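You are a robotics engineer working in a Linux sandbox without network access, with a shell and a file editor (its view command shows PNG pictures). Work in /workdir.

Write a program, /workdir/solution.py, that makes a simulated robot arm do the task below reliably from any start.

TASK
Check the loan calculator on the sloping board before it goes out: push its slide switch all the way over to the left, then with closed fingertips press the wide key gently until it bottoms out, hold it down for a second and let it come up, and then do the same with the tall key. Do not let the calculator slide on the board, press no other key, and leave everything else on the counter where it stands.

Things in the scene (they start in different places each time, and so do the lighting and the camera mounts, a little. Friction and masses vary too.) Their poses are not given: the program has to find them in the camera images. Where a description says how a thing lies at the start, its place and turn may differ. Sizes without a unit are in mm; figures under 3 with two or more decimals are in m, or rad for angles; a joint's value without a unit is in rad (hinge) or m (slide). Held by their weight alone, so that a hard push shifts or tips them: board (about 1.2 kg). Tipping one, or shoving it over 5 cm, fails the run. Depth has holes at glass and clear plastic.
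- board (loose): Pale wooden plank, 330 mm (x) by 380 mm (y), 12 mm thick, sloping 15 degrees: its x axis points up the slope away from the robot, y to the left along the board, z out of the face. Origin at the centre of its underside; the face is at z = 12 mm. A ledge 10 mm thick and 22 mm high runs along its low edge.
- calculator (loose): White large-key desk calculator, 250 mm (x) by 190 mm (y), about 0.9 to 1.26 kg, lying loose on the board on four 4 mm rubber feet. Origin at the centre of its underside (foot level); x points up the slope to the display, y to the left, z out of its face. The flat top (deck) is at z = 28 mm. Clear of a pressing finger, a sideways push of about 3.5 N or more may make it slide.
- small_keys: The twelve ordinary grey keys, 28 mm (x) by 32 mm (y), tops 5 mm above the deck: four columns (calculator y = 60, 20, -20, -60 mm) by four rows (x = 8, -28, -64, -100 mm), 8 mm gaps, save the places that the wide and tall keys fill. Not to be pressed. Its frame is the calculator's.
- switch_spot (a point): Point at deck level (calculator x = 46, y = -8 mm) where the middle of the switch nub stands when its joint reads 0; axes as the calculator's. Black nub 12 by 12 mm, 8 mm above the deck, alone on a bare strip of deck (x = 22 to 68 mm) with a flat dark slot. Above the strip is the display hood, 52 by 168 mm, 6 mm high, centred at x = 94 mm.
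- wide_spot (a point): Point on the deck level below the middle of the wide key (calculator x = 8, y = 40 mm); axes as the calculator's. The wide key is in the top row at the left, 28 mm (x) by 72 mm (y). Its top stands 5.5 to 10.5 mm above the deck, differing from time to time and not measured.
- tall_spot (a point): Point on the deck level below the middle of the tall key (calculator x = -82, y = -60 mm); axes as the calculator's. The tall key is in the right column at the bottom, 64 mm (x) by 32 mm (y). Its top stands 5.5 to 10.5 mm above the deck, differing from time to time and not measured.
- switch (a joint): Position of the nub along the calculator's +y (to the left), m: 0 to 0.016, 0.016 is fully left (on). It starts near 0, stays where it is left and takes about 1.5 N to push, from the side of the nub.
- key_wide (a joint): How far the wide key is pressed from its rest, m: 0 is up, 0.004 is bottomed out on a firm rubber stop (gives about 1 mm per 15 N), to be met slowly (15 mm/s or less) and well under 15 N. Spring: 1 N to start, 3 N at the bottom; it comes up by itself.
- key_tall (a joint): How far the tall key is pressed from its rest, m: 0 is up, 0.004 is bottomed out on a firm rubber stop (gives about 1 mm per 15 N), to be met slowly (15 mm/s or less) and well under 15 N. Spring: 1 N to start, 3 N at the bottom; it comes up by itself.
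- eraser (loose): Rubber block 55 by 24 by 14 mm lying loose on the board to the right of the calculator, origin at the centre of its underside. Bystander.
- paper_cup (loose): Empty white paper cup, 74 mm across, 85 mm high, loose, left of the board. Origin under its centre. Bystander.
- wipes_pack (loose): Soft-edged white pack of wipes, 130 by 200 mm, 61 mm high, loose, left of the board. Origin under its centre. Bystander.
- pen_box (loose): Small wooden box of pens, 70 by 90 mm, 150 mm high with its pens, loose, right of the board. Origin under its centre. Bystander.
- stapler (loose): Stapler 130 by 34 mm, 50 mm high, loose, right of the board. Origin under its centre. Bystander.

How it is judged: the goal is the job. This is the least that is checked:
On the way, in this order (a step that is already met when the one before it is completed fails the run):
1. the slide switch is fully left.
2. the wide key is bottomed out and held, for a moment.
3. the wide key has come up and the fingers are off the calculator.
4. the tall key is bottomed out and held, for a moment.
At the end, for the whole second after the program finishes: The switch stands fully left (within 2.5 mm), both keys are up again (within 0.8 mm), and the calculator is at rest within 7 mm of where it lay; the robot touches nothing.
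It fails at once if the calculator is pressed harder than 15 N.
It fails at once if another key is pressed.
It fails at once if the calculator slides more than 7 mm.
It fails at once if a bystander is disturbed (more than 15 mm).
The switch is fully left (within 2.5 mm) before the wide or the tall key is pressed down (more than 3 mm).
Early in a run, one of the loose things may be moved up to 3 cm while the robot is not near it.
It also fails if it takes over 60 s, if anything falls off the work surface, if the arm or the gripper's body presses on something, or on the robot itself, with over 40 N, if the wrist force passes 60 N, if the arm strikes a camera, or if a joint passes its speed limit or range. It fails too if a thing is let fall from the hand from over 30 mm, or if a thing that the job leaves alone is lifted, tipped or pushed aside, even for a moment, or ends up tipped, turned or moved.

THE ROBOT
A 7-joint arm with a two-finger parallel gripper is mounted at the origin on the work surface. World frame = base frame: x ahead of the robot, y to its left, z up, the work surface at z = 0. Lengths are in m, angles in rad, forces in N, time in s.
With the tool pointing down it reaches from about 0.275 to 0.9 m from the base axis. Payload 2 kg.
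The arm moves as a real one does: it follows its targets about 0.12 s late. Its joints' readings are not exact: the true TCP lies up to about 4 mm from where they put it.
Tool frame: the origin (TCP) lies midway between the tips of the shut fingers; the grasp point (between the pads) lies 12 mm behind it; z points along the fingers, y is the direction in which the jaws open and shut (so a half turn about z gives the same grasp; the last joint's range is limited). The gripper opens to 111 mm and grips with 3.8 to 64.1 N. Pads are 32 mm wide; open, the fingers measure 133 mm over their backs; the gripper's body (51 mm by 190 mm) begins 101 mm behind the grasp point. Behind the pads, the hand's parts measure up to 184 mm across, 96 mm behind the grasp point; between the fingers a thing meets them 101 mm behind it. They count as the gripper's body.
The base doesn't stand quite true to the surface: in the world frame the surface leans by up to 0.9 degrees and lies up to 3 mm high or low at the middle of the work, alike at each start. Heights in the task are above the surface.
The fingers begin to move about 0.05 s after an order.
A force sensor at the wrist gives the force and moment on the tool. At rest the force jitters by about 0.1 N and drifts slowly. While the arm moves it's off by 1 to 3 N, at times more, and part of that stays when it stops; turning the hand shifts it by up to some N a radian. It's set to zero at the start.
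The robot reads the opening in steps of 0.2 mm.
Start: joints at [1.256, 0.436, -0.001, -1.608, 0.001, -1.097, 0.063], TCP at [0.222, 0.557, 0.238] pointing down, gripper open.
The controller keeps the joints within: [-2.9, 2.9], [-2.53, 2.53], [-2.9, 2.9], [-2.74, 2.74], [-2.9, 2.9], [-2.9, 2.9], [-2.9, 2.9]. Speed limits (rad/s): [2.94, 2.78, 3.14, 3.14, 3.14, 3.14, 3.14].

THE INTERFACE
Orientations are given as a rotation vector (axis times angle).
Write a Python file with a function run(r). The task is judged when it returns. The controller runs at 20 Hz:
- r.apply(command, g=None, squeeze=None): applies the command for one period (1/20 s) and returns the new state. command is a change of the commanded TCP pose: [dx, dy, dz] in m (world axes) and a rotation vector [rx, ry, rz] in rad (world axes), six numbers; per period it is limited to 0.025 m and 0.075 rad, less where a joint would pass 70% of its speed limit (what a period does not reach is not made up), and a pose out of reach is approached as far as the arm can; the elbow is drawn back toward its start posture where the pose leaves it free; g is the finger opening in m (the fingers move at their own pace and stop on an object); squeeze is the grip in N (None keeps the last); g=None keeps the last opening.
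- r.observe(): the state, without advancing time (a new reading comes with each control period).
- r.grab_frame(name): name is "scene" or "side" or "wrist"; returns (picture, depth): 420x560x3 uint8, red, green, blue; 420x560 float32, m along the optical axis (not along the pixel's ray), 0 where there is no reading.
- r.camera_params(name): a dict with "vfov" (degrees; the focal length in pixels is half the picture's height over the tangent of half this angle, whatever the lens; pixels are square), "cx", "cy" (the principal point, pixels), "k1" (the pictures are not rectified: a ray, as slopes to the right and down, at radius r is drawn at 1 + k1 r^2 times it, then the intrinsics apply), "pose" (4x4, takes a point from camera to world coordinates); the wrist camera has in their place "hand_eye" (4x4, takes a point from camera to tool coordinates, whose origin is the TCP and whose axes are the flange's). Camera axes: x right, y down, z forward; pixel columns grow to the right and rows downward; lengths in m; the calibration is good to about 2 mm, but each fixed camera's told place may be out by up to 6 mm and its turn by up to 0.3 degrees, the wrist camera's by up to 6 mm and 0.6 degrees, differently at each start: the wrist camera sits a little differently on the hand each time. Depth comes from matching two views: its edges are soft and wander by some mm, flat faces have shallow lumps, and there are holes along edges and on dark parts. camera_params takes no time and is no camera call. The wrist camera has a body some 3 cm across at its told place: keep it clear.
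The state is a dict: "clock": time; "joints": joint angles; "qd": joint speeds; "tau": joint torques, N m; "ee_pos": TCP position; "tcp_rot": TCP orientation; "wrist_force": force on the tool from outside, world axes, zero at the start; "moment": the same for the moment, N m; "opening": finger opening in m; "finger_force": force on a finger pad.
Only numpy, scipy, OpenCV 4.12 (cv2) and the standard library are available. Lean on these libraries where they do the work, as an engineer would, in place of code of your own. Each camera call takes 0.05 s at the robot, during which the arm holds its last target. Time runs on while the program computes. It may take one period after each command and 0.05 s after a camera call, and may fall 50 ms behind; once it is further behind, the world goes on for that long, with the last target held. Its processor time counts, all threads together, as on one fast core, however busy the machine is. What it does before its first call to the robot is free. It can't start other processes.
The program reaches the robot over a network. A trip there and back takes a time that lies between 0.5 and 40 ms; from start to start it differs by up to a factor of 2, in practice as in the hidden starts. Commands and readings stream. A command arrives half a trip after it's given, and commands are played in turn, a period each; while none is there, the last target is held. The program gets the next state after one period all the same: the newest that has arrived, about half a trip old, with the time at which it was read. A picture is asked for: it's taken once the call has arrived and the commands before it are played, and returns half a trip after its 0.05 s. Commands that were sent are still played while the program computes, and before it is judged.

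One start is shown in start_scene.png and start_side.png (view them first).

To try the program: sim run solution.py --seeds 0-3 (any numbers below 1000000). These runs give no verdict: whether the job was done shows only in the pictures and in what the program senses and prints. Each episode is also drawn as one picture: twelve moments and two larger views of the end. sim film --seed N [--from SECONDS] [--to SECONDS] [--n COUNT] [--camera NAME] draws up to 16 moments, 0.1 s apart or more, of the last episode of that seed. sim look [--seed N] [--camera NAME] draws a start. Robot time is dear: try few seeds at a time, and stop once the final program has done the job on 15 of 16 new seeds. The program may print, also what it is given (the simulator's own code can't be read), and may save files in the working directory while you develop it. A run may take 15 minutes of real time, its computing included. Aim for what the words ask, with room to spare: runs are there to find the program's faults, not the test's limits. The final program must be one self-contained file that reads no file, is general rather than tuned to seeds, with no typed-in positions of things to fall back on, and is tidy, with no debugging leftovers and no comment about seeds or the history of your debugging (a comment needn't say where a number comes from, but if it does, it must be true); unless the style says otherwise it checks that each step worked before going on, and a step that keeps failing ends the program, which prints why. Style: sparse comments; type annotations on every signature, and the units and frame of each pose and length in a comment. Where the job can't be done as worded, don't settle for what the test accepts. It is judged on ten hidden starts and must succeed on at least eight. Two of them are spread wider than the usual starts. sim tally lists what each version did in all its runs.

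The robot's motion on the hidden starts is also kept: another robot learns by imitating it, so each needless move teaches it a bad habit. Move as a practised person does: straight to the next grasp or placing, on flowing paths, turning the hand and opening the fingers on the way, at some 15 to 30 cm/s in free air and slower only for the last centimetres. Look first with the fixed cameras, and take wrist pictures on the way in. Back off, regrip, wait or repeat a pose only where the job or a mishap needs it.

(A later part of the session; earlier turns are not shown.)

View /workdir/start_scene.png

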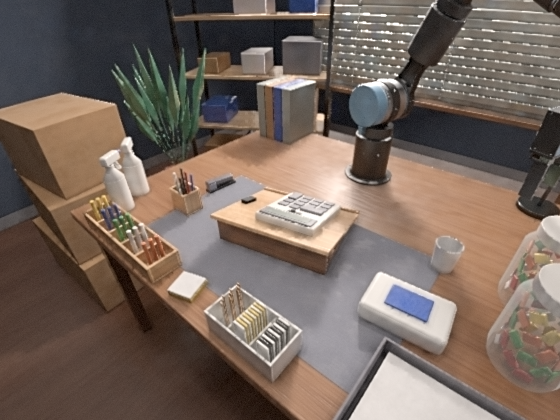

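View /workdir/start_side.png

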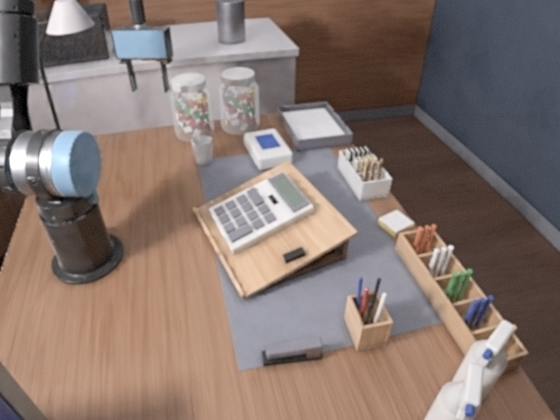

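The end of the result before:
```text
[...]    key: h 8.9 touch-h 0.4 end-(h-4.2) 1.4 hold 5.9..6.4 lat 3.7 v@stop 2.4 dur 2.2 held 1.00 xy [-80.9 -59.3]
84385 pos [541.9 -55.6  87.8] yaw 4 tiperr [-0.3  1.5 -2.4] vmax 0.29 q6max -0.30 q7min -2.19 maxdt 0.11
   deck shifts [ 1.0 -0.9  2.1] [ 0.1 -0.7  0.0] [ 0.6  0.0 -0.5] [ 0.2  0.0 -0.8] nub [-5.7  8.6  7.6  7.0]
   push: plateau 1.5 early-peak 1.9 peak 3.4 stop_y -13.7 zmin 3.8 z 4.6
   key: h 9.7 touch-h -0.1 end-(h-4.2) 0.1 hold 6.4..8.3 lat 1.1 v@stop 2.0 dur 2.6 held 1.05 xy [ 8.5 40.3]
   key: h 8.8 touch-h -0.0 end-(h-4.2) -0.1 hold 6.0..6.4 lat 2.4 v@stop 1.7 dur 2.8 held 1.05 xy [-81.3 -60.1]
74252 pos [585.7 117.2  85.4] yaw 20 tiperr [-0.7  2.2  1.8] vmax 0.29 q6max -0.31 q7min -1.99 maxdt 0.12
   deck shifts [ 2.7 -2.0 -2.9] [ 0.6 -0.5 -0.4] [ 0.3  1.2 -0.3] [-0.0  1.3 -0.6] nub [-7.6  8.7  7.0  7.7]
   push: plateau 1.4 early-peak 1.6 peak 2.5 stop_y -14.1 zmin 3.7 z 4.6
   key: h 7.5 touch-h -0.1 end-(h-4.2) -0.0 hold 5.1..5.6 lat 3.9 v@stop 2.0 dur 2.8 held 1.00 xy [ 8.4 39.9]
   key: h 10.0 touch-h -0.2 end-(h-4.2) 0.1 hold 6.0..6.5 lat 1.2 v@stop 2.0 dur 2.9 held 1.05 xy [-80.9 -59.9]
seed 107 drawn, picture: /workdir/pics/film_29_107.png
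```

```bash
cd /workdir; (cat solution.py; cat <<'E'
def run(r):
    np.set_printoptions(precision=2,suppress=True,linewidth=200)
    arm=Arm(r); Z=Rotation.from_euler('z',85,degrees=True)
    for yaw in (40,55):
        D=Z*Rotation.from_euler('z',yaw,degrees=True)*Rotation.from_euler('y',-15,degrees=True)
        x,y,z=D.as_matrix().T; R=Rotation.from_matrix(np.c_[y,x,-z])
        for p in ([.046,.05,.11],[.046,-.04,.01],[.008,.04,.01],[-.082,-.06,.01],[-.082,-.06,.06]):
            qd=0
            for _ in arm.follow([Z.apply([.49,0,.085])+D.apply(p)],.17,rotation=R): qd=max(qd,abs(arm.state['qd']).max())
            for _ in range(4): arm.step(np.zeros(3))
            s=arm.state
            print(yaw,p,s['joints'],'qd %.2f'%qd,(s['ee_pos']-arm.target)*1000,'%.2f'%np.degrees((Rotation.from_rotvec(s['tcp_rot'])*R.inv()).magnitude()))
E
) > dev/sing.py; sim run dev/sing.py --seeds 0
```

```text
seed 0: ran (18.86 s)
  peaks (forces smoothed over 0.04 s; joint_speed as a share of its limit): {'wrist_N': 0.78, 'joint_speed': 0.34}
  printed:
    40 [0.046, 0.05, 0.11] [ 1.44  0.14  0.12 -2.14  0.22 -0.67 -2.36] qd 1.06 [0.51 0.08 0.99] 0.06
    40 [0.046, -0.04, 0.01] [ 1.36  0.42  0.09 -2.03  0.29 -0.52 -2.56] qd 0.37 [-0.3   0.52  0.9 ] 0.13
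    40 [0.008, 0.04, 0.01] [ 1.45  0.34  0.07 -2.22  0.37 -0.4  -2.57] qd 0.35 [0.66 0.93 1.13] 0.07
    40 [-0.082, -0.06, 0.01] [ 1.03  0.4   0.19 -2.2   0.35 -0.43 -2.86] qd 0.56 [0.2  0.19 0.5 ] 0.12
    40 [-0.082, -0.06, 0.06] [ 1.02  0.3   0.17 -2.17  0.33 -0.55 -2.85] qd 0.29 [0.21 0.5  0.83] 0.07
    55 [0.046, 0.05, 0.11] [ 1.27  0.13  0.25 -2.14  0.27 -0.74 -2.69] qd 0.26 [0.77 0.4  0.94] 0.04
    55 [0.046, -0.04, 0.01] [ 1.25  0.42  0.23 -2.02  0.23 -0.58 -2.75] qd 0.38 [0.14 0.15 0.76] 0.10
    55 [0.008, 0.04, 0.01] [ 1.25  0.32  0.25 -2.23  0.31 -0.46 -2.8 ] qd 0.38 [0.45 1.15 1.04] 0.04
    55 [-0.082, -0.06, 0.01] [ 0.82  0.43  0.46 -2.16  0.12 -0.51 -2.88] qd 0.60 [-0.14  0.13  0.47] 0.13
    55 [-0.082, -0.06, 0.06] [ 0.72  0.33  0.54 -2.14  0.13 -0.62 -2.88] qd 0.27 [0.93 0.27 0.86] 0.07
seed 0 drawn, picture: /workdir/pics/film_30_0.png
1 run
```

```bash
cd /workdir; sim run solution.py --seeds 108-115 | sed 's/(forces.*limit)//' | grep -v printed: | tee dev/out2; python3 - <<'E'
import cv2,glob,re,numpy as np
fs=re.findall(r'/workdir/pics/\S+',open('dev/out2').read())+sorted(glob.glob('pics/film_*_10[0-7].png'))
ims=[cv2.resize(cv2.imread(f)[675:],None,fx=.45,fy=.45,interpolation=cv2.INTER_AREA) for f in fs]
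while len(ims)%4: ims.append(ims[0]*0)
cv2.imwrite('dev/v.png',np.vstack([np.hstack(ims[i:i+4]) for i in range(0,len(ims),4)])); print(len(fs))
E
sim tally
```

View /workdir/dev/v.png

```text
seed 108: ran (16.7 s)
  peaks : {'wrist_N': 7.14, 'joint_speed': 0.32}
    Done: the switch is left, and both keys bottomed out and came up.
seed 109: ran (15.94 s)
  peaks : {'wrist_N': 7.12, 'joint_speed': 0.3}
    Done: the switch is left, and both keys bottomed out and came up.
seed 110: ran (16.42 s)
  peaks : {'wrist_N': 7.12, 'joint_speed': 0.37}
    Done: the switch is left, and both keys bottomed out and came up.
seed 111: ran (16.78 s)
  peaks : {'wrist_N': 7.12, 'joint_speed': 0.35}
    Done: the switch is left, and both keys bottomed out and came up.
seed 112: ran (16.47 s)
  peaks : {'wrist_N': 6.75, 'joint_speed': 0.19}
    Done: the switch is left, and both keys bottomed out and came up.
seed 113: ran (16.12 s)
  peaks : {'wrist_N': 6.9, 'joint_speed': 0.23}
    Done: the switch is left, and both keys bottomed out and came up.
seed 114: ran (16.42 s)
  peaks : {'wrist_N': 9.71, 'joint_speed': 0.39}
    Done: the switch is left, and both keys bottomed out and came up.
seed 115: ran (16.15 s)
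  peaks : {'wrist_N': 7.19, 'joint_speed': 0.26}
    Done: the switch is left, and both keys bottomed out and came up.
seed 108 drawn, picture: /workdir/pics/film_38_108.png
seed 109 drawn, picture: /workdir/pics/film_38_109.png
seed 110 drawn, picture: /workdir/pics/film_38_110.png
seed 111 drawn, picture: /workdir/pics/film_38_111.png
seed 112 drawn, picture: /workdir/pics/film_38_112.png
seed 113 drawn, picture: /workdir/pics/film_38_113.png
seed 114 drawn, picture: /workdir/pics/film_38_114.png
seed 115 drawn, picture: /workdir/pics/film_38_115.png
8 run
16
version 1, dev/grab.py: 6 runs, on seeds 0-5; peak wrist force 0 N, highest fall 0 mm, largest shift of a thing to be left alone 0 mm
version 2, dev/ex.py: 3 runs, on seeds 0-2; peak wrist force 1 N, highest fall 0 mm, largest shift of a thing to be left alone 0 mm
version 3, dev/w.py: 2 runs, on seeds 0-1; peak wrist force 12 N, highest fall 0 mm, largest shift of a thing to be left alone 1 mm
version 4, dev/w.py: 1 runs, on seeds 0; peak wrist force 8 N, highest fall 0 mm, largest shift of a thing to be left alone 1 mm
version 5, dev/w.py: 6 runs, on seeds 0-5; peak wrist force 10 N, highest fall 0 mm, largest shift of a thing to be left alone 0 mm
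version 6, dev/sing.py: 1 runs, on seeds 0; peak wrist force 1 N, highest fall 0 mm, largest shift of a thing to be left alone 0 mm
version 7, dev/inj.py: 2 runs, on seeds 6-7; peak wrist force 7 N, highest fall 0 mm, largest shift of a thing to be left alone 0 mm
version 8, dev/w.py: 8 runs, on seeds 100-107; peak wrist force 9 N, highest fall 0 mm, largest shift of a thing to be left alone 0 mm
version 9, dev/sing.py: 1 runs, on seeds 0; peak wrist force 1 N, highest fall 0 mm, largest shift of a thing to be left alone 0 mm
version 10, solution.py as it stands: 8 runs, on seeds 108-115; peak wrist force 10 N, highest fall 0 mm, largest shift of a thing to be left alone 0 mm
```

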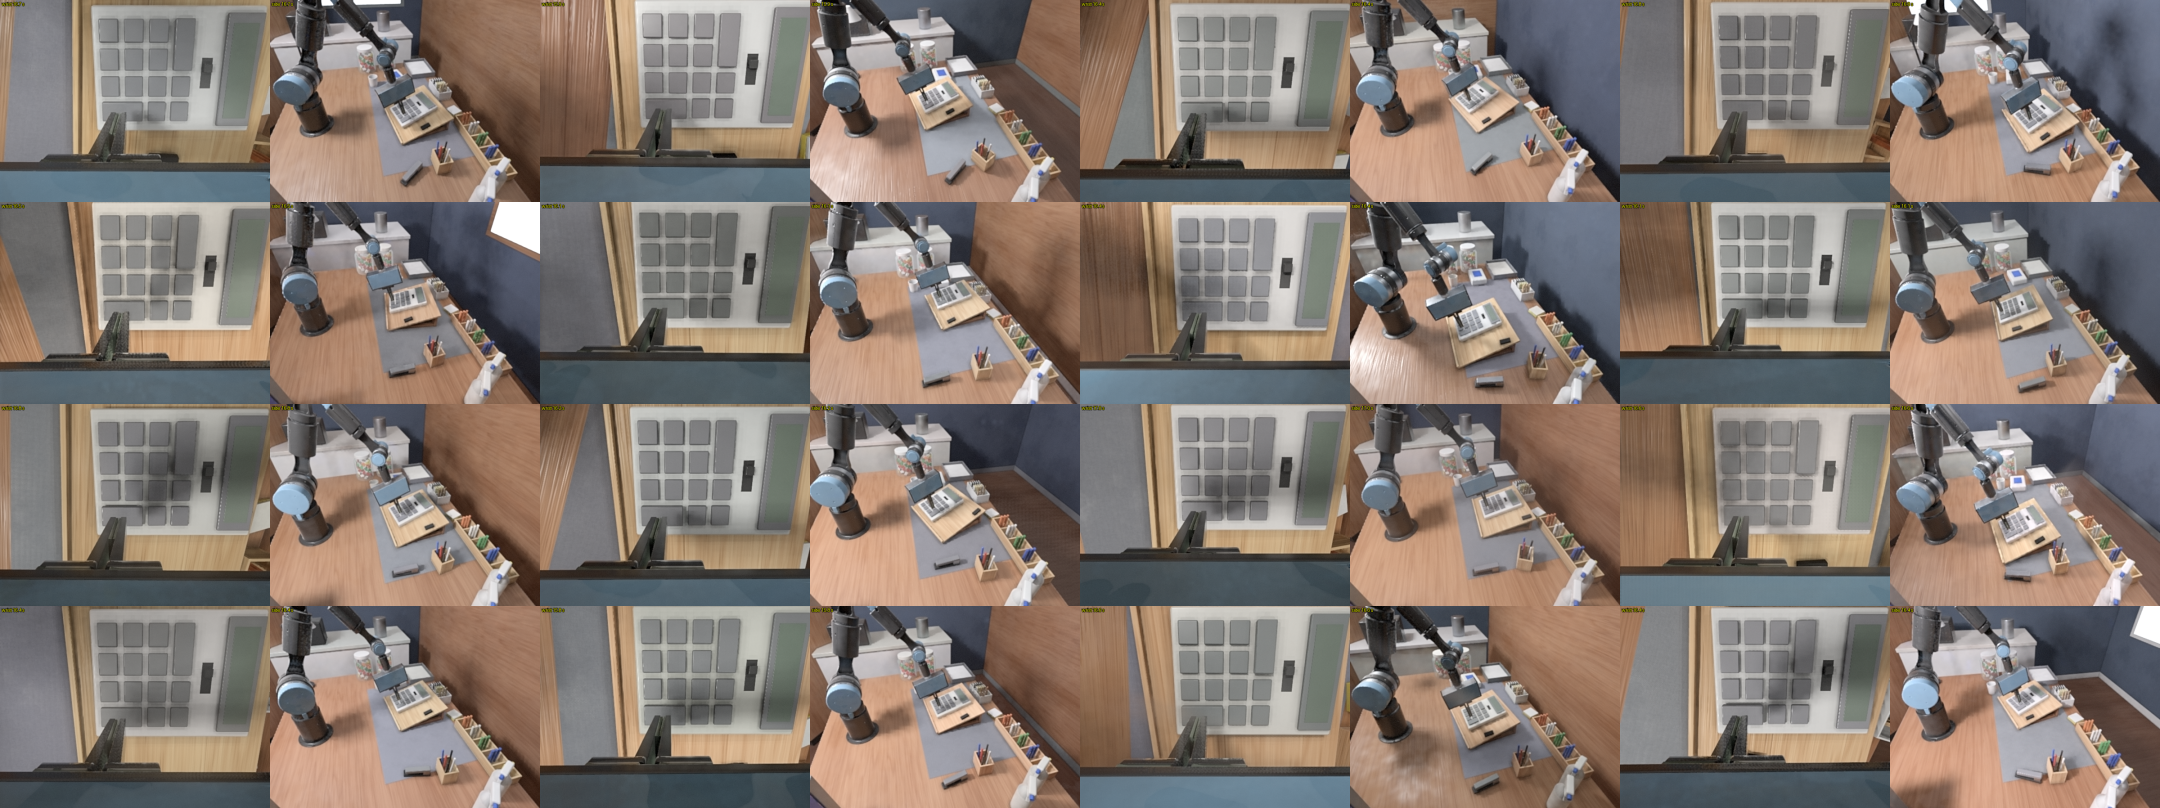

